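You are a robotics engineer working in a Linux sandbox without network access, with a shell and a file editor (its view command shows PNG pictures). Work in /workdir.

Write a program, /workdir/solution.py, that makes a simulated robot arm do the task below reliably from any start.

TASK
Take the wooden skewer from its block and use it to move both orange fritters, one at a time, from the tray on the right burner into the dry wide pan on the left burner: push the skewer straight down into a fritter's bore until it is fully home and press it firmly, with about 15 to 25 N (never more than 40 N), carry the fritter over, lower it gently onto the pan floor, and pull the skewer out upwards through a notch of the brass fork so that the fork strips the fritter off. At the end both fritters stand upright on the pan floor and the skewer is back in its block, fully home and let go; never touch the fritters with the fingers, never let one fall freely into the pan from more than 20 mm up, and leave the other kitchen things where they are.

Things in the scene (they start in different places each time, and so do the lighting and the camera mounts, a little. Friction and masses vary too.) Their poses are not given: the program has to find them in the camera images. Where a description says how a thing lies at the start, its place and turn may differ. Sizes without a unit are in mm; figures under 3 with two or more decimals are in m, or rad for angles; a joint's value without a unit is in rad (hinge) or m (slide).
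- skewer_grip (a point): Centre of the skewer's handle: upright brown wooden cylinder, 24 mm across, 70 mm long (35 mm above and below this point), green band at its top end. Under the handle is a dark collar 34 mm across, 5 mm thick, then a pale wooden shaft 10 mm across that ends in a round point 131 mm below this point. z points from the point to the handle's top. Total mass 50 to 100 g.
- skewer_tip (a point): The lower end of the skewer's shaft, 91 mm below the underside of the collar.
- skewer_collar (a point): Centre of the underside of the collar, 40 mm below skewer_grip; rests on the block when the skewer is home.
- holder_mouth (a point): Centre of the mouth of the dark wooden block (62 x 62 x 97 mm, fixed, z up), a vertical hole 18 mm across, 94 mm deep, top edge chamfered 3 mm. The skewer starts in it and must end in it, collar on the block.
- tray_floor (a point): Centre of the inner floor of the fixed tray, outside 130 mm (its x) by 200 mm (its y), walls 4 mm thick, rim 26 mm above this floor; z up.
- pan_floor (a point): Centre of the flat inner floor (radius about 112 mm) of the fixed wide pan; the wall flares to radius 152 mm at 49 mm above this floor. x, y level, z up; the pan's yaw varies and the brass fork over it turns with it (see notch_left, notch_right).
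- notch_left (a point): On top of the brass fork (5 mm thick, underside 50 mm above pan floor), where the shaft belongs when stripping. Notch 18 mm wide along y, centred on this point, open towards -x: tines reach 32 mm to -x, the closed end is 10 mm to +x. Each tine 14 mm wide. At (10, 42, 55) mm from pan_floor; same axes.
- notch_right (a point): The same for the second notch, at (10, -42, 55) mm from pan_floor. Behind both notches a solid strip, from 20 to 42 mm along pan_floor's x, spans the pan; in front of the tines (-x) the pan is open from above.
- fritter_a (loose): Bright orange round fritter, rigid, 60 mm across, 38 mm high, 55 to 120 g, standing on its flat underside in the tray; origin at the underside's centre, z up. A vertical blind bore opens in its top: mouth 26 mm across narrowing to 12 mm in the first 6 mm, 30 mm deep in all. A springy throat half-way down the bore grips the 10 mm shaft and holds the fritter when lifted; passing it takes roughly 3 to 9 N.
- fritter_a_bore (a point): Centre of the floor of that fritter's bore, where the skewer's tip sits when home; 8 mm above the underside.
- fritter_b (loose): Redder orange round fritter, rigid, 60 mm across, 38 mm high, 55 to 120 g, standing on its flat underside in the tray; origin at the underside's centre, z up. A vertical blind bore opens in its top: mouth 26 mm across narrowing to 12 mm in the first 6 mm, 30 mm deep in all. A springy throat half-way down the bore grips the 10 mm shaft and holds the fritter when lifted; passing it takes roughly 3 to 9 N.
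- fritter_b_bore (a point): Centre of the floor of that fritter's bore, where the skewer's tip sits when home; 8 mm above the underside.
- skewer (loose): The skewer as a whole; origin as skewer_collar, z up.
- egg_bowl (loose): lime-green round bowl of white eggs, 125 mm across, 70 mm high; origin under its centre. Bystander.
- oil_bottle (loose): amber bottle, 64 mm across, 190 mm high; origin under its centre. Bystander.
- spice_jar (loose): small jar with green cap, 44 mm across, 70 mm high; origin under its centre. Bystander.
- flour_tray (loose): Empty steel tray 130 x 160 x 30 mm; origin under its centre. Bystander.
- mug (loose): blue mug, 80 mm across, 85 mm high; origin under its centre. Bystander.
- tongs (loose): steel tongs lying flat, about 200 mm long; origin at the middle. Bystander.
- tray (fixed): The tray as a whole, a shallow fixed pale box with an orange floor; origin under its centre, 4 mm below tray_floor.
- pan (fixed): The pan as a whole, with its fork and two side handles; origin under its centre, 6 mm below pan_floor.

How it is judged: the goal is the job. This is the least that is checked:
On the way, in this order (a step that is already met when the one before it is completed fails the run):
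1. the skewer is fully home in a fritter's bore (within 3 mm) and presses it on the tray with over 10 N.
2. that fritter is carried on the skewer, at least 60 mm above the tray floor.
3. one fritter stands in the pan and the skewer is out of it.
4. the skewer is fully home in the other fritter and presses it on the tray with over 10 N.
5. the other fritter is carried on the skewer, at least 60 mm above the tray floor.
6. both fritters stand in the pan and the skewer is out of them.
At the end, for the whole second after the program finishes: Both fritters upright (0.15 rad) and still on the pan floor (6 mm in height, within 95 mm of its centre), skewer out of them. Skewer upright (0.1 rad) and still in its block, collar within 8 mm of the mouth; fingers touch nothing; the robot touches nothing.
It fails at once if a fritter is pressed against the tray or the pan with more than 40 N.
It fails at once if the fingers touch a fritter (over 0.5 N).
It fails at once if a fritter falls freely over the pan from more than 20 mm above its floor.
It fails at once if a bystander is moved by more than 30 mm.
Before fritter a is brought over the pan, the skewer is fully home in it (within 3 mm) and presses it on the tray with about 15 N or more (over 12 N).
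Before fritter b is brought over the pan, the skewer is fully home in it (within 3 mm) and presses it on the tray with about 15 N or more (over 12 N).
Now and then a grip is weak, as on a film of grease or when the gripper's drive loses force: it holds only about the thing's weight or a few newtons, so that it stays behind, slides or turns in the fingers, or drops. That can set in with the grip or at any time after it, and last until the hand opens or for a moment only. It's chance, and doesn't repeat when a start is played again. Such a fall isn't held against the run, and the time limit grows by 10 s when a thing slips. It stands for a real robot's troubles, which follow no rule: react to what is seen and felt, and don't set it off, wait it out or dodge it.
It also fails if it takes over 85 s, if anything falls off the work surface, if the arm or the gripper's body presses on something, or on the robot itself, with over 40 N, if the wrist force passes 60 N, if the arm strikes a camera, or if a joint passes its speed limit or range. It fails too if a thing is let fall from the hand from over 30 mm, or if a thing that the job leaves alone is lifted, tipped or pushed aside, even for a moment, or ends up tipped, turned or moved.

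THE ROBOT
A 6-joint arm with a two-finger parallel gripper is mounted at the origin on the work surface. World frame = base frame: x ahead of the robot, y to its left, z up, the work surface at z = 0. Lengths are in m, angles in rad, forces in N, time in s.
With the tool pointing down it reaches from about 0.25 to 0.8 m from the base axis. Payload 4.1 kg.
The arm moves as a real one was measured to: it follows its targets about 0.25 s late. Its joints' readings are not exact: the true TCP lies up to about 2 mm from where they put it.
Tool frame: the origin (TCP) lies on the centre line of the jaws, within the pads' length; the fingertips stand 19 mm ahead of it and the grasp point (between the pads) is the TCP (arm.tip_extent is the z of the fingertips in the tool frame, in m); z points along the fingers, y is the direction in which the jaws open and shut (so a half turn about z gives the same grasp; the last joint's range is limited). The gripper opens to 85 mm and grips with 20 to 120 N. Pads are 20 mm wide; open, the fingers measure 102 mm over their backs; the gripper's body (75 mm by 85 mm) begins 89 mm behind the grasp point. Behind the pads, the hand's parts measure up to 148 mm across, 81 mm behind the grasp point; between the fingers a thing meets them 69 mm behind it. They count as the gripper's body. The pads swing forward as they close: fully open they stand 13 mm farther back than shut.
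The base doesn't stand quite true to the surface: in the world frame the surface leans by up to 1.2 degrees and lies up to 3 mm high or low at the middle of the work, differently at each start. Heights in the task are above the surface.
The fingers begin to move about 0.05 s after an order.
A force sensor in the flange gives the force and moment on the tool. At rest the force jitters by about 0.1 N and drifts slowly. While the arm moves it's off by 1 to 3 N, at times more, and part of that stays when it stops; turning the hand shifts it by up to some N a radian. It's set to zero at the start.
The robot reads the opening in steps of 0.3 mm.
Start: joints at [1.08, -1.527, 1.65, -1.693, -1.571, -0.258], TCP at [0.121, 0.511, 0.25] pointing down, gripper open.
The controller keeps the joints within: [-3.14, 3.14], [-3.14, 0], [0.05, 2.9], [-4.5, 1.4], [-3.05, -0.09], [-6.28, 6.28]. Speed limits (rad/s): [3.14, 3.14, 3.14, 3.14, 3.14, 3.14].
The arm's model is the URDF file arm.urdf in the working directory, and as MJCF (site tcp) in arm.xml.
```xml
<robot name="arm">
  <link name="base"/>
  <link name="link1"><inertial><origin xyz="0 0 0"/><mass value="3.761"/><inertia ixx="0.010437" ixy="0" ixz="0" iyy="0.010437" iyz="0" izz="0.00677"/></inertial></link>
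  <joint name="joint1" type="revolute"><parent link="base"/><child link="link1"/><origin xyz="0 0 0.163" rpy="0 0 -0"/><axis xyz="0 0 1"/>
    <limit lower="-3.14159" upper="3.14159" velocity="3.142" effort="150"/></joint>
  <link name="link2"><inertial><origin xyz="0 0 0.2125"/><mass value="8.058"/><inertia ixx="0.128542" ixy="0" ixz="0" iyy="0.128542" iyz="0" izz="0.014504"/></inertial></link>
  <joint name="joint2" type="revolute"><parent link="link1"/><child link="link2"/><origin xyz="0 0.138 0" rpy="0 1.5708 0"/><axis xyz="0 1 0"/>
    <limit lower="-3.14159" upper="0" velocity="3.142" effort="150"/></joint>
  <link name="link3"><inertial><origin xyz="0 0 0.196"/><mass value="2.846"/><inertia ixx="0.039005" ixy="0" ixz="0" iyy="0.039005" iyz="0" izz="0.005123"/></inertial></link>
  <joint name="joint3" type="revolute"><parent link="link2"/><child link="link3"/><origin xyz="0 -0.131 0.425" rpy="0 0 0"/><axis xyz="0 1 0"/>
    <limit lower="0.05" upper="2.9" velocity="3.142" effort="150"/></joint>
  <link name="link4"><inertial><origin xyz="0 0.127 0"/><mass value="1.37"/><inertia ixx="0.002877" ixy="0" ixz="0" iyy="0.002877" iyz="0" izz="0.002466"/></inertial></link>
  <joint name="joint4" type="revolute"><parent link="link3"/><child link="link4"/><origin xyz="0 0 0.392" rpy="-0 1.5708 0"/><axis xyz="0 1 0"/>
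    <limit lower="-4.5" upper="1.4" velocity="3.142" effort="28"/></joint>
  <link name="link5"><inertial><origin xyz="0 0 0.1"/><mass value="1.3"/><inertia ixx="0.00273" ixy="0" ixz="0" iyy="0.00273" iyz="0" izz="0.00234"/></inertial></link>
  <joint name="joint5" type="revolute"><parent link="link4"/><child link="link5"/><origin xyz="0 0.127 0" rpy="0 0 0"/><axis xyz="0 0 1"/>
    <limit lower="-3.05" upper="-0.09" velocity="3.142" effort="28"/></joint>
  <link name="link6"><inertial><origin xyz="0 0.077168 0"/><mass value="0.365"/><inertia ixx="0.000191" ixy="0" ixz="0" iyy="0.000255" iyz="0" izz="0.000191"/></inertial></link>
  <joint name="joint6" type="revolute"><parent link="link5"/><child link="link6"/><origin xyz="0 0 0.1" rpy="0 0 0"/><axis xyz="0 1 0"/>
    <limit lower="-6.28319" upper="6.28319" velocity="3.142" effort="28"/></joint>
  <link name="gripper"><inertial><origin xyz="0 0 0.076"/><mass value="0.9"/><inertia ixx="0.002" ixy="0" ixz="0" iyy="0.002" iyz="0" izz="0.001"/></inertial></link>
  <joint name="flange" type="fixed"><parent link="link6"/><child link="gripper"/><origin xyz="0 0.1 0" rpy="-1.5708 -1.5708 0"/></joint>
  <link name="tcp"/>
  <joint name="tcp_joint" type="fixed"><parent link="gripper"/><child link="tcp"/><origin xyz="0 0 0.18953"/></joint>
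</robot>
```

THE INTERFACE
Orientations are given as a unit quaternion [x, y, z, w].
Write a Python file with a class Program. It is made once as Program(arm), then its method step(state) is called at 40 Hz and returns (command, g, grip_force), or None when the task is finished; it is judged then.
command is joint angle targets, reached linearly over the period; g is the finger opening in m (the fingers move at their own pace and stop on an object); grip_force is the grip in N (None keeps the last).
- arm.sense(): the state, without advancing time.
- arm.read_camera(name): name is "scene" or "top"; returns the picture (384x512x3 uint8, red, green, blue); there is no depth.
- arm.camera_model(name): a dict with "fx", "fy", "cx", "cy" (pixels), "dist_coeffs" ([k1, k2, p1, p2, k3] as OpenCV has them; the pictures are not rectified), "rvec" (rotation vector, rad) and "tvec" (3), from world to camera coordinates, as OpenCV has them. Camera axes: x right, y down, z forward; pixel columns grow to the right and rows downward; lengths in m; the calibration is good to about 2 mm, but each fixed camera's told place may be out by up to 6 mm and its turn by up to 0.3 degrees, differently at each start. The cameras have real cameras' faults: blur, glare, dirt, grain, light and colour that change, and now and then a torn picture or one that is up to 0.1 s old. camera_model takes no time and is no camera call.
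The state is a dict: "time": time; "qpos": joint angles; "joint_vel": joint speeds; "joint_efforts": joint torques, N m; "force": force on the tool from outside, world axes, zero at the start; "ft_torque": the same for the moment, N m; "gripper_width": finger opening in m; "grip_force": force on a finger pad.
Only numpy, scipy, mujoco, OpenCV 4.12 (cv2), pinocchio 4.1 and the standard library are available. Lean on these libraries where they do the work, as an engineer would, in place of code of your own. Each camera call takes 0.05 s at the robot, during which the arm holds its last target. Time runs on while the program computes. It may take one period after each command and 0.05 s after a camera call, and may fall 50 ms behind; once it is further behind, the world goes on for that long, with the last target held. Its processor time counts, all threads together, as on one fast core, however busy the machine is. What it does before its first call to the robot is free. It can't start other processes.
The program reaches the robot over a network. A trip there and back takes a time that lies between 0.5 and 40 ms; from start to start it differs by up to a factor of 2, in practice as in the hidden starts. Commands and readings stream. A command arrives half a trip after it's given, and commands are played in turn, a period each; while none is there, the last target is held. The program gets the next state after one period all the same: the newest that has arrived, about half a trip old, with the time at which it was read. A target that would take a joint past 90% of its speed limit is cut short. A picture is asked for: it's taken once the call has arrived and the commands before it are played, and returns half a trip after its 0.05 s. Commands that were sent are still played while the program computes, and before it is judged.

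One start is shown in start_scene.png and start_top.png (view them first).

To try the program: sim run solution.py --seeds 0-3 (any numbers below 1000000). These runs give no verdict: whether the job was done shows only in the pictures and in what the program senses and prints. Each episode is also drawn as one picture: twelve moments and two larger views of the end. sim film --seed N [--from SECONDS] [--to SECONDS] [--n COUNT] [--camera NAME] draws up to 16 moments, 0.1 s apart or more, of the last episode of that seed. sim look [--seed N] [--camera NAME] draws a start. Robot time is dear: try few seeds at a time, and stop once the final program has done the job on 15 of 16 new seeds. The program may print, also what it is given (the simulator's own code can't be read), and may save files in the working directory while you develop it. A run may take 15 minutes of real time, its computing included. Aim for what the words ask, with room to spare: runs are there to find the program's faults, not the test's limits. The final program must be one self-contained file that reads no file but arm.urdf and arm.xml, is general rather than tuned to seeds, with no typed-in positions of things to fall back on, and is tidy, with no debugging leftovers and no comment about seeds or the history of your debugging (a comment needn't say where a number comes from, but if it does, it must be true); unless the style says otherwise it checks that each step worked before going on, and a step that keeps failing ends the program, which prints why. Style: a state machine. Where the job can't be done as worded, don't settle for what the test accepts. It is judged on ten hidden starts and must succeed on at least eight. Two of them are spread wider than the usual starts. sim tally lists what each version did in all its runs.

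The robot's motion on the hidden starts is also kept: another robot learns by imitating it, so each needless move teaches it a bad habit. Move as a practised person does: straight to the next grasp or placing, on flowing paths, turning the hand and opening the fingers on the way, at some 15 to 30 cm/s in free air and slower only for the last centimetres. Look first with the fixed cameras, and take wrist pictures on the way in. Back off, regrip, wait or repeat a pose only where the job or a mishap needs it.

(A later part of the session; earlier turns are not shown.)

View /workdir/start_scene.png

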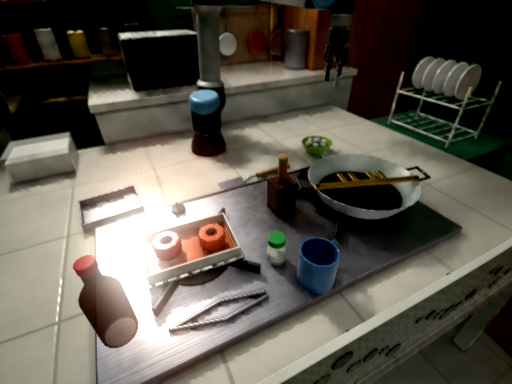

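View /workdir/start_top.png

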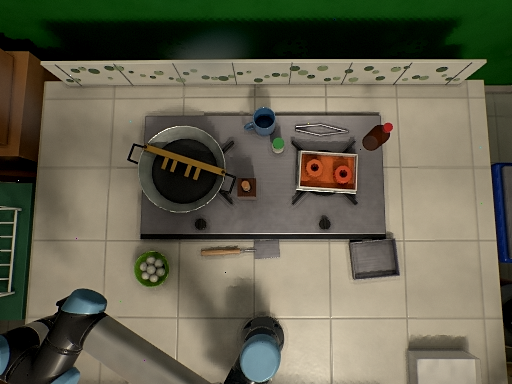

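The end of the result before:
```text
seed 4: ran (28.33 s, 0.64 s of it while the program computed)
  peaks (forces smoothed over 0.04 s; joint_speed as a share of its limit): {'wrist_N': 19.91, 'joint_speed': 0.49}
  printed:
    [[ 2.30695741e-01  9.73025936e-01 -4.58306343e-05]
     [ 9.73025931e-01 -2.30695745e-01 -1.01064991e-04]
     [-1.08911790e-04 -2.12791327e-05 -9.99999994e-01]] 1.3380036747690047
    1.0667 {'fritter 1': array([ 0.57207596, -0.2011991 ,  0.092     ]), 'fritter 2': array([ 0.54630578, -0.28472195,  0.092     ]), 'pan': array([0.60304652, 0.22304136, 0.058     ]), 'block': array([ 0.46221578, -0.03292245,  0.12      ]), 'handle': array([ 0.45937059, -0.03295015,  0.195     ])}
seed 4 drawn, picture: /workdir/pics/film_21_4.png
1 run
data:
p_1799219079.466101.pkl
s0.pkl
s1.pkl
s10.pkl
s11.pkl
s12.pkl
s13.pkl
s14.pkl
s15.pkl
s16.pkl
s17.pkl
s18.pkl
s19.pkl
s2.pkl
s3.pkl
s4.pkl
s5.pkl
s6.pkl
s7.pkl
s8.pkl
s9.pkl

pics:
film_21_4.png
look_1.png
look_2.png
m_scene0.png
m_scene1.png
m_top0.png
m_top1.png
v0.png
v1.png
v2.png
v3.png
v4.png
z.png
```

```bash
cd /workdir; mv data/p_* data/probe4.pkl; python -c "
import pickle,cv2,numpy as np
np.set_printoptions(precision=2,suppress=True,linewidth=200)
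d=pickle.load(open('data/probe4.pkl','rb'))
for n,sl,f in (('top',np.s_[90:290,170:430],1.5),('scene',np.s_[60:270,130:340],2.3)):
  ims=[cv2.resize(np.mean(p['img'][n],0).astype('uint8')[sl][...,::-1],None,fx=f,fy=f,interpolation=cv2.INTER_CUBIC) for p in d['pics']];ims+=[ims[0]*0]*2
  cv2.imwrite('pics/z%s.png'%n,np.vstack([np.hstack(ims[i:i+4]) for i in (0,4,8)]))
for i,l in enumerate(d['log']):
  if l['tag'] in('close','lift','press','hold','lift2') and i%2==0 or i%8==0: print(l['tag'],'%.3f'%l['time'],l['cmd']*1e3,(l['tcp']-l['cmd'])*1e3,l['force'],l['ft_torque'],'%.1f %.0f'%(l['gripper_width']*1e3,l['grip_force']))
"
```

View /workdir/pics/ztop.png

View /workdir/pics/zscene.png

View /workdir/pics/film_21_4.png

```text
 0.000 [121.11 510.83 250.15] [0. 0. 0.] [0. 0. 0.] [ 0.   -0.    0.02] 85.4 0
over 1.267 [122.64 508.36 250.13] [-1.47  2.41  0.03] [0.14 0.11 0.11] [0.01 0.01 0.01] 84.9 0
over 1.467 [131.86 493.56 249.98] [-9.25 14.87  0.13] [-0.13  0.8  -0.29] [0.04 0.02 0.01] 84.9 0
over 1.667 [152.66 460.12 249.67] [-22.46  36.35   0.37] [-0.68  1.23  0.34] [0.1  0.03 0.  ] 84.9 0
over 1.867 [185.56 407.22 249.17] [-37.21  61.1    0.84] [ 0.32  1.58 -0.45] [0.09 0.03 0.01] 84.9 0
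over 2.067 [228.49 338.21 248.51] [-49.71  83.49   1.49] [0.04 2.12 1.11] [0.12 0.05 0.01] 84.9 0
over 2.267 [277.57 259.31 247.77] [-57.67  99.23   1.89] [-0.83  1.24 -0.36] [ 0.08  0.03 -0.01] 84.9 0
over 2.467 [327.93 178.35 247.  ] [-60.21 105.98   1.72] [-0.06  1.03  0.44] [ 0.07  0.01 -0.02] 84.9 0
over 2.667 [374.5  103.48 246.29] [-57.31 102.75   1.32] [-0.43  1.78  0.5 ] [ 0.06 -0.02 -0.01] 84.9 0
over 2.867 [412.81  41.9  245.71] [-49.47  89.28   1.03] [-0.3   2.17 -0.84] [ 0.07 -0.04 -0.02] 84.9 0
over 3.067 [439.78  -1.45 245.3 ] [-37.48  67.36   0.97] [ 0.3   2.23 -0.97] [ 0.05 -0.05 -0.03] 84.9 0
over 3.267 [454.53 -25.16 245.07] [-23.38  41.52   0.71] [ 1.32  2.7  -0.04] [ 0.02 -0.08 -0.03] 84.9 0
over 3.467 [459.17 -32.62 245.  ] [-10.35  18.23   0.31] [ 0.99  2.73 -0.61] [ 0.05 -0.07 -0.04] 84.9 0
over 3.667 [459.37 -32.95 245.  ] [-2.76  4.84  0.04] [ 0.22  3.28 -0.46] [ 0.08 -0.06 -0.02] 84.9 0
over 3.867 [459.37 -32.95 245.  ] [-0.6   1.02 -0.01] [0.24 3.5  0.02] [ 0.11  0.   -0.03] 84.9 0
over 4.067 [459.37 -32.95 245.  ] [-0.12  0.21 -0.01] [ 0.09  3.52 -0.22] [ 0.13 -0.03 -0.03] 84.9 0
down 4.475 [459.37 -32.95 244.23] [-0.01  0.    0.77] [0.22 3.52 0.15] [ 0.12 -0.03 -0.04] 84.9 0
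down 4.675 [459.37 -32.95 230.32] [ 0.05 -0.01 13.53] [0.42 3.59 0.41] [ 0.13 -0.04 -0.05] 84.9 0
down 4.875 [459.37 -32.95 200.  ] [ 0.22 -0.08 33.  ] [0.97 3.9  1.32] [ 0.11 -0.02 -0.03] 84.9 0
down 5.075 [459.37 -32.95 169.68] [ 0.47 -0.18 38.44] [0.15 4.26 0.21] [ 0.09 -0.02 -0.01] 84.9 0
down 5.275 [459.37 -32.95 155.77] [ 0.42 -0.16 23.9 ] [0.45 3.11 0.21] [ 0.08 -0.04 -0.03] 84.9 0
down 5.475 [459.37 -32.95 155.  ] [ 0.11 -0.04  7.03] [ 0.79  2.97 -0.64] [ 0.11 -0.02 -0.01] 84.9 0
down 5.675 [459.37 -32.95 155.  ] [ 0.01 -0.01  1.51] [0.44 3.09 0.28] [ 0.11 -0.02 -0.04] 84.9 0
down 5.875 [459.37 -32.95 155.  ] [0.  0.  0.3] [0.31 3.22 0.06] [ 0.11 -0.02 -0.04] 84.9 0
close 6.242 [459.37 -32.95 155.  ] [ 0.   -0.    0.02] [0.41 3.31 0.03] [ 0.11 -0.03 -0.04] 84.9 0
close 6.292 [459.37 -32.95 155.  ] [ 0.01 -0.    0.02] [ 0.38  3.27 -0.03] [ 0.1  -0.03 -0.02] 82.6 0
close 6.342 [459.37 -32.95 155.  ] [-0.  0. -0.] [0.45 3.22 0.  ] [ 0.11 -0.03 -0.03] 75.3 0
close 6.392 [459.37 -32.95 155.  ] [ 0.   -0.01  0.01] [0.4  3.3  0.04] [ 0.1  -0.02 -0.02] 67.9 0
close 6.442 [459.37 -32.95 155.  ] [-0. -0. -0.] [0.36 3.27 0.17] [ 0.1  -0.01 -0.02] 60.4 0
close 6.492 [459.37 -32.95 155.  ] [-0.  0.  0.] [0.59 3.28 0.23] [ 0.1  -0.01 -0.03] 52.9 0
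close 6.542 [459.37 -32.95 155.  ] [ 0. -0.  0.] [0.44 3.14 0.11] [ 0.11 -0.03 -0.04] 45.4 0
close 6.592 [459.37 -32.95 155.  ] [ 0.01 -0.    0.  ] [0.28 3.37 0.13] [ 0.09 -0.03 -0.04] 37.9 0
close 6.642 [459.37 -32.95 155.  ] [-0.    0.    0.01] [0.38 3.37 0.12] [ 0.11 -0.02 -0.02] 30.4 0
close 6.692 [459.37 -32.95 155.  ] [0.03 0.03 0.03] [-1.66  5.89 14.11] [ 0.86  0.55 -0.02] 23.0 27
close 6.742 [459.37 -32.95 155.  ] [0.16 0.01 0.32] [-1.1   4.17  5.32] [0.42 0.41 0.01] 21.7 78
close 6.792 [459.37 -32.95 155.  ] [0.15 0.01 0.31] [-0.95  3.87  5.46] [ 0.43  0.37 -0.01] 21.7 78
close 6.842 [459.37 -32.95 155.  ] [0.15 0.01 0.31] [-0.69  4.04  5.21] [0.43 0.37 0.  ] 21.7 78
close 6.892 [459.37 -32.95 155.  ] [0.14 0.02 0.31] [-0.88  3.93  5.59] [ 0.43  0.37 -0.03] 21.7 78
close 6.942 [459.37 -32.95 155.  ] [0.15 0.02 0.31] [-0.89  4.01  5.5 ] [ 0.42  0.36 -0.01] 21.7 78
close 6.992 [459.37 -32.95 155.  ] [0.15 0.02 0.31] [-0.82  3.97  5.42] [ 0.43  0.36 -0.02] 21.7 78
close 7.042 [459.37 -32.95 155.  ] [0.15 0.02 0.31] [-0.75  3.99  5.5 ] [ 0.42  0.37 -0.03] 21.7 78
close 7.092 [459.37 -32.95 155.  ] [0.15 0.01 0.31] [-0.84  3.88  5.4 ] [ 0.42  0.36 -0.02] 21.7 78
close 7.142 [459.37 -32.95 155.  ] [0.15 0.01 0.32] [-0.77  4.04  5.37] [ 0.42  0.37 -0.02] 21.7 78
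close 7.192 [459.37 -32.95 155.  ] [0.14 0.01 0.31] [-0.94  3.94  5.58] [ 0.43  0.37 -0.01] 21.7 78
close 7.242 [459.37 -32.95 155.  ] [0.15 0.01 0.32] [-0.76  3.97  5.46] [ 0.42  0.36 -0.02] 21.7 78
close 7.292 [459.37 -32.95 155.  ] [0.14 0.01 0.31] [-0.81  3.8   5.38] [ 0.43  0.36 -0.02] 21.7 78
close 7.342 [459.37 -32.95 155.  ] [0.15 0.01 0.31] [-0.83  4.13  5.64] [ 0.41  0.35 -0.02] 21.7 78
close 7.392 [459.37 -32.95 155.  ] [0.15 0.01 0.32] [-0.75  3.83  5.26] [ 0.43  0.37 -0.03] 21.7 78
lift 7.650 [459.37 -32.95 155.14] [0.15 0.01 0.17] [-0.72  3.94  5.39] [ 0.41  0.37 -0.01] 21.7 78
lift 7.700 [459.37 -32.95 156.03] [ 0.14  0.01 -0.72] [-0.71  3.99  5.38] [ 0.41  0.38 -0.01] 21.7 78
lift 7.750 [459.37 -32.95 158.19] [ 0.14  0.01 -2.87] [-0.49  3.9   4.62] [ 0.4   0.31 -0.02] 21.7 78
lift 7.800 [459.37 -32.95 161.95] [ 0.08  0.03 -6.58] [0.66 3.79 1.23] [ 0.31 -0.01 -0.02] 21.7 78
lift 7.850 [459.37 -32.95 167.42] [ -0.04   0.04 -11.81] [ 0.78  3.21 -0.85] [ 0.11 -0.03 -0.04] 21.7 78
lift 7.900 [459.37 -32.95 174.57] [ -0.1    0.05 -18.06] [ 0.94  3.67 -1.16] [ 0.11 -0.02 -0.03] 21.7 78
lift 7.950 [459.37 -32.95 183.22] [ -0.13   0.04 -24.9 ] [ 0.35  4.16 -1.43] [ 0.11 -0.03 -0.01] 21.7 78
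lift 8.000 [459.37 -32.95 193.09] [ -0.12   0.04 -31.85] [ 0.24  4.06 -1.56] [ 0.14 -0.02 -0.02] 21.7 78
lift 8.050 [459.37 -32.95 203.82] [ -0.08   0.02 -38.43] [ 0.68  3.05 -1.44] [ 0.11 -0.01 -0.03] 21.7 78
lift 8.100 [459.37 -32.95 215.  ] [  0.01  -0.   -44.13] [ 0.12  2.58 -2.08] [ 0.11 -0.01 -0.02] 21.7 78
lift 8.150 [459.37 -32.95 226.18] [  0.13  -0.05 -48.55] [ 0.33  2.31 -1.1 ] [ 0.11 -0.02 -0.03] 21.7 78
lift 8.200 [459.37 -32.95 236.91] [  0.28  -0.12 -51.38] [ 0.62  2.59 -1.69] [ 0.12 -0.03 -0.03] 21.7 78
lift 8.250 [459.37 -32.95 246.78] [  0.46  -0.18 -52.42] [ 0.7   3.39 -0.51] [ 0.11 -0.01 -0.05] 21.7 78
lift 8.300 [459.37 -32.95 255.43] [  0.63  -0.24 -51.55] [ 0.62  3.99 -0.48] [ 0.11 -0.02 -0.02] 21.7 78
lift 8.350 [459.37 -32.95 262.58] [  0.77  -0.29 -48.85] [ 0.31  3.87 -0.91] [ 0.12 -0.03 -0.04] 21.7 78
lift 8.400 [459.37 -32.95 268.05] [  0.87  -0.33 -44.49] [-0.52  3.47 -1.15] [ 0.1  -0.03 -0.02] 21.7 78
lift 8.450 [459.37 -32.95 271.81] [  0.91  -0.35 -38.77] [-0.56  3.28 -0.33] [ 0.1  -0.02 -0.04] 21.7 78
lift 8.500 [459.37 -32.95 273.97] [  0.9   -0.34 -32.16] [-0.89  3.23 -0.62] [ 0.12 -0.02 -0.02] 21.7 78
lift 8.550 [459.37 -32.95 274.86] [  0.83  -0.31 -25.27] [-0.3   3.12 -0.67] [ 0.1  -0.04 -0.02] 21.7 78
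lift 8.600 [459.37 -32.95 275.  ] [  0.73  -0.28 -18.82] [-0.01  2.74 -0.87] [ 0.1  -0.03 -0.03] 21.7 78
lift 8.650 [459.37 -32.95 275.  ] [  0.62  -0.23 -13.5 ] [ 0.61  2.94 -0.39] [ 0.11 -0.03 -0.03] 21.7 78
lift 8.700 [459.37 -32.95 275.  ] [ 0.49 -0.19 -9.48] [ 0.49  3.29 -0.45] [ 0.12 -0.02 -0.02] 21.7 78
lift 8.750 [459.37 -32.95 275.  ] [ 0.37 -0.14 -6.55] [ 0.28  3.3  -0.9 ] [ 0.09 -0.   -0.02] 21.7 78
lift 8.800 [459.37 -32.95 275.  ] [ 0.27 -0.1  -4.49] [ 0.7   3.3  -0.38] [ 0.11 -0.01 -0.03] 21.7 78
lift 8.850 [459.37 -32.95 275.  ] [ 0.18 -0.07 -3.05] [ 0.13  3.24 -0.74] [ 0.1  -0.01 -0.03] 21.7 78
lift 8.900 [459.37 -32.95 275.  ] [ 0.12 -0.04 -2.09] [ 0.57  3.34 -0.55] [ 0.11 -0.03 -0.01] 21.7 78
lift 8.950 [459.37 -32.95 275.  ] [ 0.07 -0.03 -1.41] [ 0.52  3.15 -0.47] [ 0.1  -0.02 -0.03] 21.7 78
lift 9.000 [459.37 -32.95 275.  ] [ 0.04 -0.02 -0.96] [ 0.55  2.95 -0.91] [ 0.1  -0.02 -0.02] 21.7 78
lift 9.050 [459.37 -32.95 275.  ] [ 0.02 -0.01 -0.66] [ 0.02  3.27 -0.61] [ 0.1  -0.02 -0.02] 21.7 78
lift 9.100 [459.37 -32.95 275.  ] [ 0.01 -0.01 -0.45] [ 0.51  3.13 -0.56] [ 0.09 -0.02 -0.03] 21.7 78
lift 9.150 [459.37 -32.95 275.  ] [-0.    0.   -0.32] [ 0.42  3.32 -0.68] [ 0.1  -0.02 -0.03] 21.7 78
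lift 9.200 [459.37 -32.95 275.  ] [ 0.01 -0.   -0.22] [ 0.34  3.24 -0.49] [ 0.11 -0.03 -0.04] 21.7 78
hover 9.508 [459.94 -33.81 275.  ] [-0.6   0.87 -0.07] [ 0.3   3.09 -0.52] [ 0.12 -0.02 -0.01] 21.7 78
hover 9.708 [471.04 -50.37 275.  ] [-10.78  16.1   -0.01] [ 0.15  3.41 -0.31] [ 0.16  0.02 -0.03] 21.7 78
hover 9.908 [498.44 -91.27 275.  ] [-29.24  44.01   0.17] [-1.02  4.   -0.33] [ 0.24  0.07 -0.04] 21.7 78
hover 10.108 [ 533.01 -142.88  275.  ] [-41.    62.66   0.61] [-0.74  3.63 -1.24] [ 0.17  0.03 -0.02] 21.7 78
hover 10.308 [ 560.41 -183.78  275.  ] [-37.02  57.47   0.97] [ 0.59  2.99 -1.02] [ 0.1  -0.04 -0.03] 21.7 78
hover 10.508 [ 571.5  -200.34  275.  ] [-20.29  31.87   0.68] [-0.08  2.59 -1.81] [ 0.01 -0.09 -0.02] 21.7 78
hover 10.708 [ 572.08 -201.2   275.  ] [-5.77  9.09  0.08] [ 0.66  2.69 -0.79] [ 0.04 -0.08 -0.02] 21.7 78
hover 10.908 [ 572.08 -201.2   275.  ] [-1.26  1.96 -0.07] [ 0.15  3.46 -0.43] [ 0.09 -0.05 -0.02] 21.7 78
hover 11.108 [ 572.08 -201.2   275.  ] [-0.27  0.4  -0.08] [ 0.23  3.39 -0.65] [ 0.12 -0.03 -0.04] 21.7 78
hover2 11.525 [ 572.08 -201.2   274.73] [-0.03  0.03  0.21] [ 0.15  3.64 -0.58] [ 0.12 -0.01 -0.04] 21.7 78
hover2 11.725 [ 572.08 -201.2   269.78] [-0.01  0.    4.76] [ 0.47  3.67 -0.41] [ 0.12 -0.03 -0.01] 21.7 78
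hover2 11.925 [ 572.08 -201.2   259.  ] [-0.02  0.   11.63] [-0.34  2.79  0.69] [ 0.1  -0.   -0.02] 21.7 78
hover2 12.125 [ 572.08 -201.2   248.22] [ 0.03 -0.02 13.63] [-0.22  2.99 -0.47] [ 0.09 -0.01 -0.02] 21.7 78
hover2 12.325 [ 572.08 -201.2   243.27] [ 0.01 -0.01  8.46] [-0.24  2.9   0.55] [ 0.07 -0.01 -0.01] 21.7 78
hover2 12.525 [ 572.08 -201.2   243.  ] [-0.02  0.01  2.44] [-0.08  1.63 -0.58] [ 0.07 -0.01 -0.02] 21.7 78
hover2 12.725 [ 572.08 -201.2   243.  ] [-0.03  0.02  0.46] [-0.32  2.05 -0.11] [ 0.05 -0.   -0.01] 21.7 78
hover2 12.925 [ 572.08 -201.2   243.  ] [-0.03  0.01  0.04] [-0.55  1.79 -0.12] [ 0.05 -0.   -0.01] 21.7 78
hover3 13.333 [ 572.08 -201.2   243.  ] [-0.02  0.02 -0.06] [-0.58  1.88 -0.25] [ 0.06  0.02 -0.01] 21.7 78
hover3 13.533 [ 572.08 -201.2   243.  ] [-0.02  0.01 -0.06] [-0.47  1.84 -0.4 ] [ 0.06 -0.   -0.01] 21.7 78
hover3 13.733 [ 572.08 -201.2   243.  ] [-0.02  0.01 -0.05] [-0.37  1.66 -0.29] [ 0.06 -0.01 -0.01] 21.7 78
hover3 13.933 [ 572.08 -201.2   243.  ] [-0.02  0.01 -0.07] [-0.43  1.41 -0.3 ] [ 0.04 -0.01  0.  ] 21.7 78
hover3 14.133 [ 572.08 -201.2   243.  ] [-0.03  0.01 -0.07] [ 0.03  1.55 -0.1 ] [ 0.04 -0.01  0.01] 21.7 78
hover3 14.333 [ 572.08 -201.2   243.  ] [-0.02  0.01 -0.06] [-0.54  0.58 -0.59] [ 0.02 -0.02  0.02] 21.7 78
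hover3 14.533 [ 572.08 -201.2   243.  ] [-0.02  0.01 -0.06] [0.03 0.7  0.23] [ 0.02 -0.    0.  ] 21.7 78
hover3 14.733 [ 572.08 -201.2   243.  ] [-0.02  0.02 -0.07] [-0.06  0.84 -0.18] [ 0.03 -0.03 -0.01] 21.7 78
hover4 15.142 [ 572.08 -201.2   242.95] [-0.02  0.01 -0.01] [ 0.04  0.68 -0.18] [-0.   -0.01  0.01] 21.7 78
hover4 15.342 [ 572.08 -201.2   241.96] [-0.02  0.01  0.9 ] [ 0.23  0.39 -0.04] [ 0.02 -0.02 -0.  ] 21.7 78
hover4 15.542 [ 572.08 -201.2   239.53] [-0.01  0.01  2.56] [-0.25  0.19 -0.24] [ 0.02 -0.01 -0.  ] 21.7 78
hover4 15.742 [ 572.08 -201.2   236.47] [-0.01  0.    3.63] [-0.63  0.91 -0.9 ] [ 0.04 -0.    0.  ] 21.7 78
hover4 15.942 [ 572.08 -201.2   234.04] [-0.02  0.01  3.3 ] [-0.15  2.02 -0.61] [ 0.08 -0.01 -0.01] 21.7 78
hover4 16.142 [ 572.08 -201.2   233.05] [-0.03  0.02  1.79] [-0.18  2.72 -0.52] [ 0.08  0.01 -0.01] 21.7 78
hover4 16.342 [ 572.08 -201.2   233.  ] [-0.03  0.01  0.47] [ 0.05  2.97 -0.59] [ 0.09 -0.02 -0.03] 21.7 78
hover4 16.542 [ 572.08 -201.2   233.  ] [-0.03  0.01  0.04] [ 0.43  3.04 -0.24] [ 0.11 -0.02 -0.02] 21.7 78
hover4 16.742 [ 572.08 -201.2   233.  ] [-0.03  0.01 -0.05] [ 0.48  3.48 -0.41] [ 0.12 -0.03 -0.04] 21.7 78
press 17.108 [ 572.08 -201.2   232.25] [-0.03  0.01  0.68] [ 0.26  3.16 -0.14] [ 0.11 -0.01 -0.04] 21.7 78
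press 17.158 [ 572.08 -201.2   231.5 ] [-0.02  0.01  1.43] [ 0.11  3.29 -0.22] [ 0.09 -0.02 -0.04] 21.7 78
press 17.208 [ 572.08 -201.2   230.75] [-0.02  0.    2.11] [ 0.32  3.25 -0.2 ] [ 0.09 -0.   -0.03] 21.7 78
press 17.258 [ 572.08 -201.2   230.  ] [-0.01  0.01  2.64] [ 0.45  3.04 -0.25] [ 0.1  -0.04 -0.03] 21.7 78
press 17.308 [ 572.08 -201.2   229.25] [-0.01  0.01  3.03] [ 0.14  3.25 -0.16] [ 0.11 -0.01 -0.03] 21.7 78
press 17.358 [ 572.08 -201.2   228.5 ] [-0.01  0.01  3.3 ] [ 0.34  3.48 -0.15] [ 0.1  -0.02 -0.04] 21.7 78
press 17.408 [ 572.08 -201.2   227.75] [-0.02  0.01  3.48] [ 0.35  3.13 -0.2 ] [ 0.11 -0.02 -0.04] 21.7 78
press 17.458 [ 572.08 -201.2   227.  ] [-0.02  0.01  3.62] [ 0.46  2.88 -0.25] [ 0.11 -0.03 -0.02] 21.7 78
press 17.508 [ 572.08 -201.2   226.25] [-0.02  0.01  3.71] [0.62 3.45 0.01] [ 0.1  -0.01 -0.02] 21.7 78
press 17.558 [ 572.08 -201.2   225.5 ] [-0.02  0.01  3.77] [ 0.64  3.55 -0.06] [ 0.11 -0.01 -0.03] 21.7 78
press 17.608 [ 572.08 -201.2   224.75] [-0.02  0.01  3.81] [0.66 3.24 0.01] [ 0.12 -0.03 -0.02] 21.7 78
press 17.658 [ 572.08 -201.2   224.  ] [-0.02  0.01  3.84] [ 0.81  3.33 -0.21] [ 0.1  -0.02 -0.03] 21.7 78
press 17.708 [ 572.08 -201.2   223.25] [-0.02  0.01  3.86] [ 0.62  3.45 -0.34] [ 0.11 -0.03 -0.03] 21.7 78
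press 17.758 [ 572.08 -201.2   222.5 ] [-0.02  0.01  3.87] [ 0.88  3.24 -0.18] [ 0.11 -0.03 -0.03] 21.7 78
press 17.808 [ 572.08 -201.2   221.75] [-0.02  0.01  3.89] [0.65 3.25 0.17] [ 0.11 -0.02 -0.01] 21.7 78
press 17.858 [ 572.08 -201.2   221.  ] [-0.02  0.01  3.88] [ 0.31  3.19 -0.09] [ 0.11 -0.01 -0.03] 21.7 78
press 17.908 [ 572.08 -201.2   220.25] [-0.02  0.01  3.89] [ 0.32  3.67 -0.23] [ 0.11 -0.02 -0.03] 21.7 78
press 17.958 [ 572.08 -201.2   219.5 ] [-0.02  0.    3.89] [ 0.56  3.43 -0.4 ] [ 0.1  -0.03 -0.03] 21.7 78
press 18.008 [ 572.08 -201.2   218.75] [-0.02  0.01  3.89] [ 0.59  3.12 -0.28] [ 0.1  -0.02 -0.04] 21.7 78
press 18.058 [ 572.08 -201.2   218.  ] [-0.02  0.01  3.89] [0.38 3.05 0.13] [ 0.1  -0.02 -0.02] 21.7 78
press 18.108 [ 572.08 -201.2   217.25] [-0.02  0.01  3.89] [ 0.79  3.25 -0.09] [ 0.09 -0.02 -0.01] 21.7 78
press 18.158 [ 572.08 -201.2   216.5 ] [-0.02  0.01  3.9 ] [ 0.59  3.29 -0.46] [ 0.09 -0.03 -0.04] 21.7 78
press 18.208 [ 572.08 -201.2   215.75] [-0.02  0.01  3.9 ] [ 0.28  2.75 -0.23] [ 0.09 -0.02 -0.02] 21.7 78
press 18.258 [ 572.08 -201.2   215.  ] [-0.02  0.02  3.89] [ 0.51  2.85 -0.59] [ 0.09 -0.   -0.02] 21.7 78
press 18.308 [ 572.08 -201.2   214.25] [-0.02  0.01  3.89] [ 0.39  2.86 -0.72] [ 0.1  -0.04 -0.01] 21.7 78
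press 18.358 [ 572.08 -201.2   213.5 ] [-0.02  0.02  3.89] [ 0.71  2.74 -0.78] [ 0.1  -0.04 -0.02] 21.7 78
press 18.408 [ 572.08 -201.2   212.75] [-0.02  0.01  3.9 ] [0.21 2.78 0.07] [ 0.13 -0.02 -0.03] 21.7 78
press 18.458 [ 572.08 -201.2   212.  ] [-0.02  0.02  3.89] [ 0.13  3.13 -0.08] [ 0.1  -0.03 -0.02] 21.7 78
press 18.508 [ 572.08 -201.2   211.25] [-0.02  0.01  3.9 ] [ 0.65  2.94 -0.19] [ 0.1  -0.   -0.02] 21.7 78
press 18.558 [ 572.08 -201.2   210.5 ] [-0.02  0.01  3.9 ] [ 0.01  3.04 -0.22] [ 0.11 -0.02 -0.02] 21.7 78
press 18.608 [ 572.08 -201.2   209.75] [-0.02  0.02  3.89] [ 0.21  3.03 -0.28] [ 0.1  -0.02 -0.02] 21.7 78
< truncated lines 146-159 >
...  3.66 -0.11] [ 0.36 -0.15 -0.03] 21.7 78
press 19.358 [ 572.08 -201.2   201.53] [0.02 0.11 1.57] [0.44 3.92 0.07] [ 0.36 -0.12 -0.01] 21.7 78
press 19.408 [ 572.08 -201.2   201.33] [0.03 0.11 1.4 ] [0.55 3.72 0.18] [ 0.37 -0.12 -0.01] 21.7 78
press 19.458 [ 572.08 -201.2   201.13] [0.02 0.1  1.27] [ 0.31  4.2  -0.03] [ 0.36 -0.13 -0.02] 21.7 78
press 19.508 [ 572.08 -201.2   200.93] [0.03 0.1  1.19] [0.4  3.82 0.28] [ 0.36 -0.12 -0.03] 21.7 78
press 19.558 [ 572.08 -201.2   200.73] [0.03 0.11 1.14] [0.71 3.82 0.24] [ 0.37 -0.12 -0.04] 21.7 78
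press 19.608 [ 572.08 -201.2   200.53] [0.02 0.11 1.1 ] [0.66 3.91 0.19] [ 0.37 -0.12 -0.04] 21.7 78
press 19.658 [ 572.08 -201.2   200.33] [0.03 0.11 1.08] [0.45 4.06 0.3 ] [ 0.38 -0.12 -0.03] 21.7 78
press 19.708 [ 572.08 -201.2   200.13] [0.03 0.11 1.06] [0.53 4.11 0.28] [ 0.37 -0.13 -0.03] 21.7 78
press 19.758 [ 572.08 -201.2   199.93] [0.02 0.11 1.05] [ 0.53  4.08 -0.12] [ 0.37 -0.11 -0.03] 21.7 78
press 19.808 [ 572.08 -201.2   199.73] [0.03 0.1  1.05] [0.43 4.18 0.19] [ 0.37 -0.1  -0.03] 21.7 78
press 19.858 [ 572.08 -201.2   199.53] [0.03 0.11 1.03] [0.41 4.04 0.29] [ 0.35 -0.13 -0.03] 21.7 78
press 19.908 [ 572.08 -201.2   199.33] [0.02 0.11 1.03] [0.31 4.12 0.25] [ 0.36 -0.1  -0.01] 21.7 78
press 19.958 [ 572.08 -201.2   199.13] [0.03 0.11 1.04] [0.36 4.12 0.28] [ 0.37 -0.12 -0.02] 21.7 78
press 20.008 [ 572.08 -201.2   198.93] [0.03 0.11 1.03] [0.69 3.99 0.21] [ 0.35 -0.13 -0.03] 21.7 78
press 20.058 [ 572.08 -201.2   198.73] [0.03 0.11 1.03] [0.52 3.8  0.06] [ 0.36 -0.12 -0.02] 21.7 78
press 20.108 [ 572.08 -201.2   198.53] [0.03 0.11 1.03] [0.48 4.08 0.01] [ 0.36 -0.13 -0.03] 21.7 78
press 20.158 [ 572.08 -201.2   198.33] [0.02 0.1  1.03] [0.52 3.99 0.45] [ 0.36 -0.13 -0.04] 21.7 78
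press 20.208 [ 572.08 -201.2   198.13] [0.03 0.11 1.03] [0.5  4.07 0.25] [ 0.35 -0.11 -0.02] 21.7 78
press 20.258 [ 572.08 -201.2   197.93] [0.02 0.11 1.02] [0.56 4.03 0.31] [ 0.36 -0.13 -0.03] 21.7 78
press 20.308 [ 572.08 -201.2   197.73] [0.03 0.11 1.02] [0.62 3.85 0.24] [ 0.36 -0.11 -0.03] 21.7 78
press 20.358 [ 572.08 -201.2   197.53] [0.03 0.1  1.03] [0.49 3.74 0.39] [ 0.36 -0.12 -0.03] 21.7 78
press 20.408 [ 572.08 -201.2   197.33] [0.03 0.1  1.04] [0.77 4.11 0.24] [ 0.36 -0.12 -0.02] 21.7 78
press 20.458 [ 572.08 -201.2   197.13] [0.03 0.11 1.02] [0.8  4.01 0.34] [ 0.37 -0.12 -0.05] 21.7 78
press 20.508 [ 572.08 -201.2   196.93] [0.03 0.1  1.04] [0.66 4.07 0.27] [ 0.36 -0.12 -0.03] 21.7 78
press 20.558 [ 572.08 -201.2   196.73] [0.03 0.11 1.03] [0.71 3.9  0.34] [ 0.35 -0.13 -0.03] 21.7 78
press 20.608 [ 572.08 -201.2   196.53] [0.03 0.11 1.03] [0.51 3.94 0.33] [ 0.35 -0.12 -0.03] 21.7 78
press 20.658 [ 572.08 -201.2   196.33] [0.03 0.11 1.03] [0.55 3.95 0.31] [ 0.33 -0.12 -0.03] 21.7 78
press 20.708 [ 572.08 -201.2   196.13] [0.02 0.1  1.03] [0.47 3.71 0.45] [ 0.36 -0.12 -0.02] 21.7 78
press 20.758 [ 572.08 -201.2   195.93] [0.03 0.11 1.03] [0.51 3.96 0.17] [ 0.37 -0.13 -0.02] 21.7 78
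press 20.808 [ 572.08 -201.2   195.73] [0.04 0.11 1.04] [0.37 3.92 0.58] [ 0.36 -0.12 -0.02] 21.7 78
press 20.858 [ 572.08 -201.2   195.53] [0.05 0.1  1.06] [0.72 4.13 0.94] [ 0.42 -0.12 -0.01] 21.7 78
press 20.908 [ 572.08 -201.2   195.33] [0.06 0.1  1.09] [0.46 3.9  1.19] [ 0.42 -0.12 -0.02] 21.7 78
press 20.958 [ 572.08 -201.2   195.13] [0.07 0.1  1.13] [0.33 4.19 1.47] [ 0.42 -0.12 -0.04] 21.7 78
press 21.008 [ 572.08 -201.2   194.93] [0.08 0.1  1.13] [0.4  4.22 1.33] [ 0.45 -0.13 -0.02] 21.7 78
press 21.058 [ 572.08 -201.2   194.73] [0.09 0.12 1.15] [0.42 4.45 1.57] [ 0.53 -0.13 -0.02] 21.7 78
press 21.108 [ 572.08 -201.2   194.53] [0.11 0.14 1.17] [0.45 4.38 1.99] [ 0.58 -0.17 -0.03] 21.7 78
press 21.158 [ 572.08 -201.2   194.33] [0.11 0.15 1.17] [0.2  4.51 2.54] [ 0.63 -0.16 -0.03] 21.7 78
press 21.208 [ 572.08 -201.2   194.13] [0.13 0.17 1.19] [0.41 4.53 2.46] [ 0.66 -0.18 -0.02] 21.7 78
press 21.258 [ 572.08 -201.2   193.93] [0.13 0.17 1.19] [0.46 4.76 2.08] [ 0.67 -0.21 -0.02] 21.7 78
press 21.308 [ 572.08 -201.2   193.73] [0.14 0.17 1.19] [0.67 4.48 1.76] [ 0.61 -0.22 -0.01] 21.7 78
press 21.358 [ 572.08 -201.2   193.53] [0.13 0.17 1.18] [0.39 4.62 1.7 ] [ 0.6  -0.24 -0.02] 21.7 78
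press 21.408 [ 572.08 -201.2   193.33] [0.12 0.16 1.16] [0.44 4.37 1.3 ] [ 0.51 -0.2  -0.04] 21.7 78
press 21.458 [ 572.08 -201.2   193.13] [0.11 0.15 1.14] [0.64 4.34 1.3 ] [ 0.54 -0.22 -0.02] 21.7 78
press 21.508 [ 572.08 -201.2   192.93] [0.11 0.16 1.16] [0.55 4.8  1.64] [ 0.58 -0.2  -0.03] 21.7 78
press 21.558 [ 572.08 -201.2   192.73] [0.12 0.15 1.17] [0.28 4.66 2.21] [ 0.59 -0.19 -0.01] 21.7 78
press 21.608 [ 572.08 -201.2   192.53] [0.13 0.15 1.19] [0.33 4.53 2.38] [ 0.62 -0.19 -0.02] 21.7 78
press 21.658 [ 572.08 -201.2   192.33] [0.14 0.15 1.21] [0.58 4.86 2.64] [ 0.61 -0.19 -0.02] 21.7 78
press 21.708 [ 572.08 -201.2   192.13] [0.15 0.16 1.22] [0.61 4.72 3.01] [ 0.63 -0.2  -0.03] 21.7 78
press 21.758 [ 572.08 -201.2   191.93] [0.15 0.15 1.23] [0.43 4.57 3.05] [ 0.63 -0.19 -0.01] 21.7 78
press 21.808 [ 572.08 -201.2   191.73] [0.16 0.15 1.25] [0.59 4.61 3.15] [ 0.63 -0.2  -0.02] 21.7 78
press 21.858 [ 572.08 -201.2   191.53] [0.16 0.15 1.25] [0.59 4.98 2.66] [ 0.61 -0.21 -0.02] 21.7 78
press 21.908 [ 572.08 -201.2   191.33] [0.16 0.15 1.28] [0.53 4.48 3.08] [ 0.62 -0.21 -0.01] 21.7 78
press 21.958 [ 572.08 -201.2   191.13] [0.17 0.15 1.28] [0.67 4.73 2.96] [ 0.62 -0.22 -0.03] 21.7 78
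press 22.008 [ 572.08 -201.2   190.93] [0.18 0.14 1.3 ] [0.79 4.95 2.76] [ 0.64 -0.23 -0.03] 21.7 78
press 22.058 [ 572.08 -201.2   190.73] [0.18 0.13 1.3 ] [0.92 4.87 2.74] [ 0.65 -0.21 -0.01] 21.7 78
press 22.108 [ 572.08 -201.2   190.53] [0.19 0.14 1.31] [0.86 4.78 2.41] [ 0.64 -0.24 -0.03] 21.7 78
press 22.158 [ 572.08 -201.2   190.33] [0.19 0.14 1.3 ] [0.88 4.54 2.58] [ 0.63 -0.23 -0.03] 21.7 78
press 22.208 [ 572.08 -201.2   190.13] [0.19 0.14 1.31] [0.9  4.79 2.69] [ 0.63 -0.23 -0.01] 21.7 78
press 22.258 [ 572.08 -201.2   189.93] [0.19 0.15 1.31] [1.1  4.92 2.93] [ 0.64 -0.23 -0.01] 21.7 78
press 22.308 [ 572.08 -201.2   189.73] [0.18 0.14 1.29] [1.02 4.89 2.75] [ 0.64 -0.24 -0.03] 21.7 78
press 22.358 [ 572.08 -201.2   189.53] [0.18 0.14 1.28] [1.06 4.73 3.23] [ 0.61 -0.24 -0.04] 21.7 78
press 22.408 [ 572.08 -201.2   189.33] [0.17 0.15 1.28] [0.85 5.05 2.52] [ 0.6  -0.27 -0.01] 21.7 78
press 22.458 [ 572.08 -201.2   189.13] [0.18 0.14 1.27] [0.87 4.83 2.24] [ 0.62 -0.26 -0.02] 21.7 78
press 22.508 [ 572.08 -201.2   188.93] [0.17 0.15 1.26] [0.87 4.7  2.64] [ 0.62 -0.24 -0.04] 21.7 78
press 22.558 [ 572.08 -201.2   188.73] [0.17 0.15 1.26] [0.66 4.64 2.23] [ 0.62 -0.25 -0.02] 21.7 78
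press 22.608 [ 572.08 -201.2   188.53] [0.17 0.15 1.26] [1.02 4.62 2.83] [ 0.62 -0.24 -0.02] 21.7 78
press 22.658 [ 572.08 -201.2   188.33] [0.17 0.15 1.26] [0.79 4.6  2.29] [ 0.61 -0.23 -0.01] 21.7 78
press 22.708 [ 572.08 -201.2   188.13] [0.17 0.15 1.25] [1.02 4.38 1.97] [ 0.61 -0.24 -0.01] 21.7 78
press 22.758 [ 572.08 -201.2   187.93] [0.17 0.15 1.25] [0.35 4.57 2.12] [ 0.61 -0.23 -0.01] 21.7 78
press 22.808 [ 572.08 -201.2   187.73] [0.16 0.15 1.25] [0.54 4.49 2.58] [ 0.6  -0.25 -0.03] 21.7 78
press 22.858 [ 572.08 -201.2   187.53] [0.16 0.15 1.23] [0.74 4.45 2.63] [ 0.61 -0.23 -0.03] 21.7 78
press 22.908 [ 572.08 -201.2   187.33] [0.16 0.15 1.24] [0.99 4.48 2.95] [ 0.61 -0.23 -0.02] 21.7 78
press 22.958 [ 572.08 -201.2   187.13] [0.16 0.14 1.25] [1.12 4.38 2.72] [ 0.59 -0.25 -0.03] 21.7 78
press 23.008 [ 572.08 -201.2   186.93] [0.16 0.15 1.25] [0.84 4.51 2.78] [ 0.61 -0.23 -0.03] 21.7 78
press 23.058 [ 572.08 -201.2   186.73] [0.17 0.15 1.25] [0.89 4.53 2.78] [ 0.6  -0.24 -0.02] 21.7 78
press 23.108 [ 572.08 -201.2   186.53] [0.16 0.13 1.24] [0.99 4.52 2.88] [ 0.58 -0.23 -0.03] 21.7 78
press 23.158 [ 572.08 -201.2   186.33] [0.16 0.14 1.24] [0.63 4.44 2.73] [ 0.6  -0.24 -0.02] 21.7 78
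press 23.208 [ 572.08 -201.2   186.13] [0.16 0.14 1.25] [0.71 4.54 2.75] [ 0.59 -0.24 -0.01] 21.7 78
press 23.258 [ 572.08 -201.2   185.93] [0.16 0.14 1.26] [0.68 4.2  2.79] [ 0.57 -0.24 -0.03] 21.7 78
press 23.308 [ 572.08 -201.2   185.73] [0.16 0.13 1.25] [0.81 4.49 2.43] [ 0.57 -0.25  0.01] 21.7 78
press 23.358 [ 572.08 -201.2   185.53] [0.17 0.13 1.26] [0.71 4.45 2.39] [ 0.56 -0.23 -0.02] 21.7 78
press 23.408 [ 572.08 -201.2   185.33] [0.16 0.15 1.25] [0.7  4.2  2.08] [ 0.56 -0.24 -0.02] 21.7 78
press 23.458 [ 572.08 -201.2   185.13] [0.16 0.14 1.24] [0.58 4.11 2.07] [ 0.56 -0.23 -0.04] 21.7 78
press 23.508 [ 572.08 -201.2   184.93] [0.16 0.13 1.25] [0.79 4.29 1.77] [ 0.56 -0.24 -0.02] 21.7 78
press 23.558 [ 572.08 -201.2   184.73] [0.15 0.13 1.23] [0.78 4.47 1.58] [ 0.56 -0.23 -0.02] 21.7 78
press 23.608 [ 572.08 -201.2   184.53] [0.16 0.14 1.24] [0.7  4.23 1.47] [ 0.57 -0.23 -0.01] 21.7 78
press 23.658 [ 572.08 -201.2   184.33] [0.16 0.13 1.24] [0.58 4.19 1.92] [ 0.57 -0.23 -0.02] 21.7 78
press 23.708 [ 572.08 -201.2   184.13] [0.17 0.14 1.26] [0.36 4.26 3.81] [ 0.62 -0.18 -0.02] 21.7 78
press 23.758 [ 572.08 -201.2   183.93] [0.22 0.12 1.37] [0.25 4.6  5.26] [ 0.73 -0.11 -0.01] 21.7 79
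press 23.808 [ 572.08 -201.2   183.73] [0.25 0.11 1.48] [0.12 4.58 5.84] [ 0.76 -0.06 -0.01] 21.7 79
press 23.858 [ 572.08 -201.2   183.53] [0.28 0.11 1.58] [-0.    4.99  7.63] [ 0.86  0.01 -0.02] 21.7 79
press 23.908 [ 572.08 -201.2   183.33] [0.33 0.1  1.7 ] [-0.14  5.25  9.13] [ 0.95  0.1  -0.02] 21.7 79
press 23.958 [ 572.08 -201.2   183.13] [0.37 0.09 1.84] [-0.55  5.3  10.67] [ 1.03  0.18 -0.03] 21.7 79
press 24.008 [ 572.08 -201.2   182.93] [0.41 0.08 1.96] [-0.73  5.76 11.63] [ 1.08  0.23 -0.02] 21.7 79
press 24.058 [ 572.08 -201.2   182.73] [0.46 0.07 2.08] [-0.83  5.76 13.47] [ 1.17  0.32 -0.01] 21.7 80
hold 24.108 [ 572.08 -201.2   182.73] [0.49 0.05 2.01] [-0.99  6.09 14.72] [ 1.24  0.4  -0.02] 21.7 80
hold 24.158 [ 572.08 -201.2   182.73] [0.54 0.05 1.95] [-1.19  6.11 16.38] [ 1.32  0.49 -0.02] 21.7 80
hold 24.208 [ 572.08 -201.2   182.73] [0.58 0.03 1.92] [-1.69  6.25 17.65] [ 1.38  0.57 -0.  ] 21.7 80
hold 24.258 [ 572.08 -201.2   182.73] [0.6  0.02 1.89] [-1.91  6.55 18.43] [ 1.44  0.65 -0.01] 21.7 80
hold 24.308 [ 572.08 -201.2   182.73] [0.62 0.02 1.84] [-1.76  6.57 18.58] [ 1.46  0.65 -0.02] 21.7 80
hold 24.358 [ 572.08 -201.2   182.73] [0.63 0.02 1.8 ] [-1.75  6.64 18.9 ] [ 1.48  0.67 -0.01] 21.7 80
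hold 24.408 [ 572.08 -201.2   182.73] [0.63 0.02 1.78] [-1.94  6.65 19.5 ] [ 1.49  0.7  -0.02] 21.7 80
hold 24.458 [ 572.08 -201.2   182.73] [0.63 0.01 1.77] [-1.96  6.82 19.47] [ 1.52  0.71 -0.01] 21.7 80
hold 24.508 [ 572.08 -201.2   182.73] [0.64 0.02 1.77] [-1.96  6.92 19.65] [ 1.54  0.72 -0.02] 21.7 80
hold 24.558 [ 572.08 -201.2   182.73] [0.65 0.01 1.77] [-2.09  6.9  19.72] [ 1.53  0.73 -0.01] 21.7 80
hold 24.608 [ 572.08 -201.2   182.73] [0.65 0.02 1.76] [-1.99  6.79 19.83] [ 1.53  0.74 -0.03] 21.7 80
hold 24.658 [ 572.08 -201.2   182.73] [0.65 0.01 1.76] [-2.07  6.75 19.89] [ 1.54  0.74 -0.02] 21.7 80
hold 24.708 [ 572.08 -201.2   182.73] [0.66 0.02 1.76] [-2.3   6.92 19.9 ] [ 1.54  0.75 -0.  ] 21.7 80
hold 24.758 [ 572.08 -201.2   182.73] [0.65 0.01 1.75] [-1.88  6.87 19.89] [ 1.54  0.75 -0.02] 21.7 80
hold 24.808 [ 572.08 -201.2   182.73] [0.65 0.01 1.76] [-2.01  6.81 20.04] [ 1.53  0.73 -0.01] 21.7 80
hold 24.858 [ 572.08 -201.2   182.73] [0.66 0.01 1.76] [-2.2   6.6  19.84] [ 1.53  0.74 -0.04] 21.7 80
hold 24.908 [ 572.08 -201.2   182.73] [0.66 0.02 1.76] [-2.16  6.66 19.89] [ 1.52  0.74 -0.01] 21.7 80
hold 24.958 [ 572.08 -201.2   182.73] [0.65 0.01 1.76] [-2.06  6.69 19.74] [ 1.52  0.74 -0.01] 21.7 80
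lift2 25.217 [ 572.08 -201.2   182.86] [0.65 0.02 1.61] [-2.26  6.77 19.89] [ 1.54  0.74 -0.01] 21.7 80
lift2 25.267 [ 572.08 -201.2   183.75] [0.65 0.01 0.74] [-1.88  6.71 19.83] [ 1.53  0.77 -0.  ] 21.7 80
lift2 25.317 [ 572.08 -201.2   185.92] [ 0.65  0.02 -1.42] [-2.03  6.76 19.11] [ 1.52  0.73 -0.03] 21.7 80
lift2 25.367 [ 572.08 -201.2   189.68] [ 0.6   0.03 -5.13] [-1.66  6.24 17.07] [ 1.37  0.63 -0.01] 21.7 80
lift2 25.417 [ 572.08 -201.2   195.15] [  0.48   0.07 -10.43] [-0.95  5.57 10.5 ] [ 1.03  0.35 -0.02] 21.7 80
lift2 25.467 [ 572.08 -201.2   202.29] [  0.23   0.13 -17.17] [ 0.3   4.11 -0.42] [ 0.49 -0.15 -0.02] 21.7 78
lift2 25.517 [ 572.08 -201.2   210.95] [ -0.08   0.12 -24.69] [ 0.25  2.61 -2.75] [ 0.1   0.02 -0.02] 21.7 78
lift2 25.567 [ 572.08 -201.2   220.82] [ -0.14   0.11 -31.93] [ 0.58  2.64 -2.41] [ 0.12  0.01 -0.02] 21.7 78
lift2 25.617 [ 572.08 -201.2   231.55] [ -0.11   0.07 -38.55] [ 0.2   3.26 -2.9 ] [ 0.11 -0.01 -0.03] 21.7 78
lift2 25.667 [ 572.08 -201.2   242.73] [ -0.05   0.02 -44.27] [ 0.52  2.92 -2.77] [ 0.12 -0.   -0.02] 21.7 78
lift2 25.717 [ 572.08 -201.2   253.9 ] [  0.05  -0.04 -48.7 ] [ 0.32  3.22 -2.64] [ 0.11 -0.03 -0.03] 21.7 78
lift2 25.767 [ 572.08 -201.2   264.63] [  0.18  -0.12 -51.49] [-0.64  3.08 -1.88] [ 0.11  0.   -0.03] 21.7 78
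lift2 25.817 [ 572.08 -201.2   274.5 ] [  0.32  -0.21 -52.5 ] [ 0.71  2.74 -2.22] [ 0.11 -0.02 -0.03] 21.7 78
lift2 25.867 [ 572.08 -201.2   283.16] [  0.46  -0.29 -51.63] [ 0.28  2.68 -2.38] [ 0.11 -0.03 -0.02] 21.7 78
lift2 25.917 [ 572.08 -201.2   290.3 ] [  0.58  -0.37 -48.9 ] [ 0.38  2.96 -1.35] [ 0.11 -0.02 -0.02] 21.7 78
lift2 25.967 [ 572.08 -201.2   295.77] [  0.67  -0.42 -44.51] [ 0.87  2.73 -1.3 ] [ 0.11 -0.02 -0.02] 21.7 78
lift2 26.017 [ 572.08 -201.2   299.53] [  0.71  -0.44 -38.77] [ 0.15  2.98 -0.49] [ 0.13 -0.02 -0.04] 21.7 78
lift2 26.067 [ 572.08 -201.2   301.7 ] [  0.71  -0.45 -32.16] [ 0.77  3.12 -1.57] [ 0.1  -0.01 -0.02] 21.7 78
lift2 26.117 [ 572.08 -201.2   302.59] [  0.67  -0.41 -25.25] [-0.17  3.3  -0.05] [ 0.12 -0.03 -0.02] 21.7 78
lift2 26.167 [ 572.08 -201.2   302.73] [  0.59  -0.37 -18.8 ] [ 0.81  3.59 -0.76] [ 0.1  -0.02 -0.02] 21.7 78
lift2 26.217 [ 572.08 -201.2   302.73] [  0.49  -0.3  -13.51] [-0.29  3.4  -1.17] [ 0.11 -0.02 -0.04] 21.7 78
lift2 26.267 [ 572.08 -201.2   302.73] [ 0.39 -0.24 -9.47] [ 0.23  2.95 -1.2 ] [ 0.11 -0.02 -0.03] 21.7 78
lift2 26.317 [ 572.08 -201.2   302.73] [ 0.29 -0.18 -6.57] [-0.11  3.21 -1.42] [ 0.11 -0.01 -0.03] 21.7 78
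lift2 26.367 [ 572.08 -201.2   302.73] [ 0.2  -0.12 -4.53] [-0.27  3.48 -1.73] [ 0.11 -0.01 -0.04] 21.7 78
lift2 26.417 [ 572.08 -201.2   302.73] [ 0.13 -0.08 -3.11] [ 0.03  2.98 -1.42] [ 0.11 -0.01 -0.03] 21.7 78
lift2 26.467 [ 572.08 -201.2   302.73] [ 0.08 -0.05 -2.15] [-0.12  3.27 -1.53] [ 0.11 -0.01 -0.04] 21.7 78
lift2 26.517 [ 572.08 -201.2   302.73] [ 0.04 -0.02 -1.5 ] [-0.34  3.03 -1.71] [ 0.11 -0.02 -0.04] 21.7 78
lift2 26.567 [ 572.08 -201.2   302.73] [ 0.01 -0.01 -1.06] [-0.03  3.13 -1.52] [ 0.1  -0.01 -0.04] 21.7 78
lift2 26.617 [ 572.08 -201.2   302.73] [-0.    0.01 -0.76] [-0.09  3.25 -1.38] [ 0.1  -0.01 -0.02] 21.7 78
lift2 26.667 [ 572.08 -201.2   302.73] [-0.01  0.01 -0.55] [ 0.1   3.24 -1.76] [ 0.13  0.   -0.04] 21.7 78
lift2 26.717 [ 572.08 -201.2   302.73] [-0.02  0.02 -0.43] [-0.    3.1  -1.45] [ 0.11 -0.   -0.04] 21.7 78
lift2 26.767 [ 572.08 -201.2   302.73] [-0.01  0.01 -0.32] [ 0.22  3.16 -1.69] [ 0.11 -0.01 -0.02] 21.7 78
```

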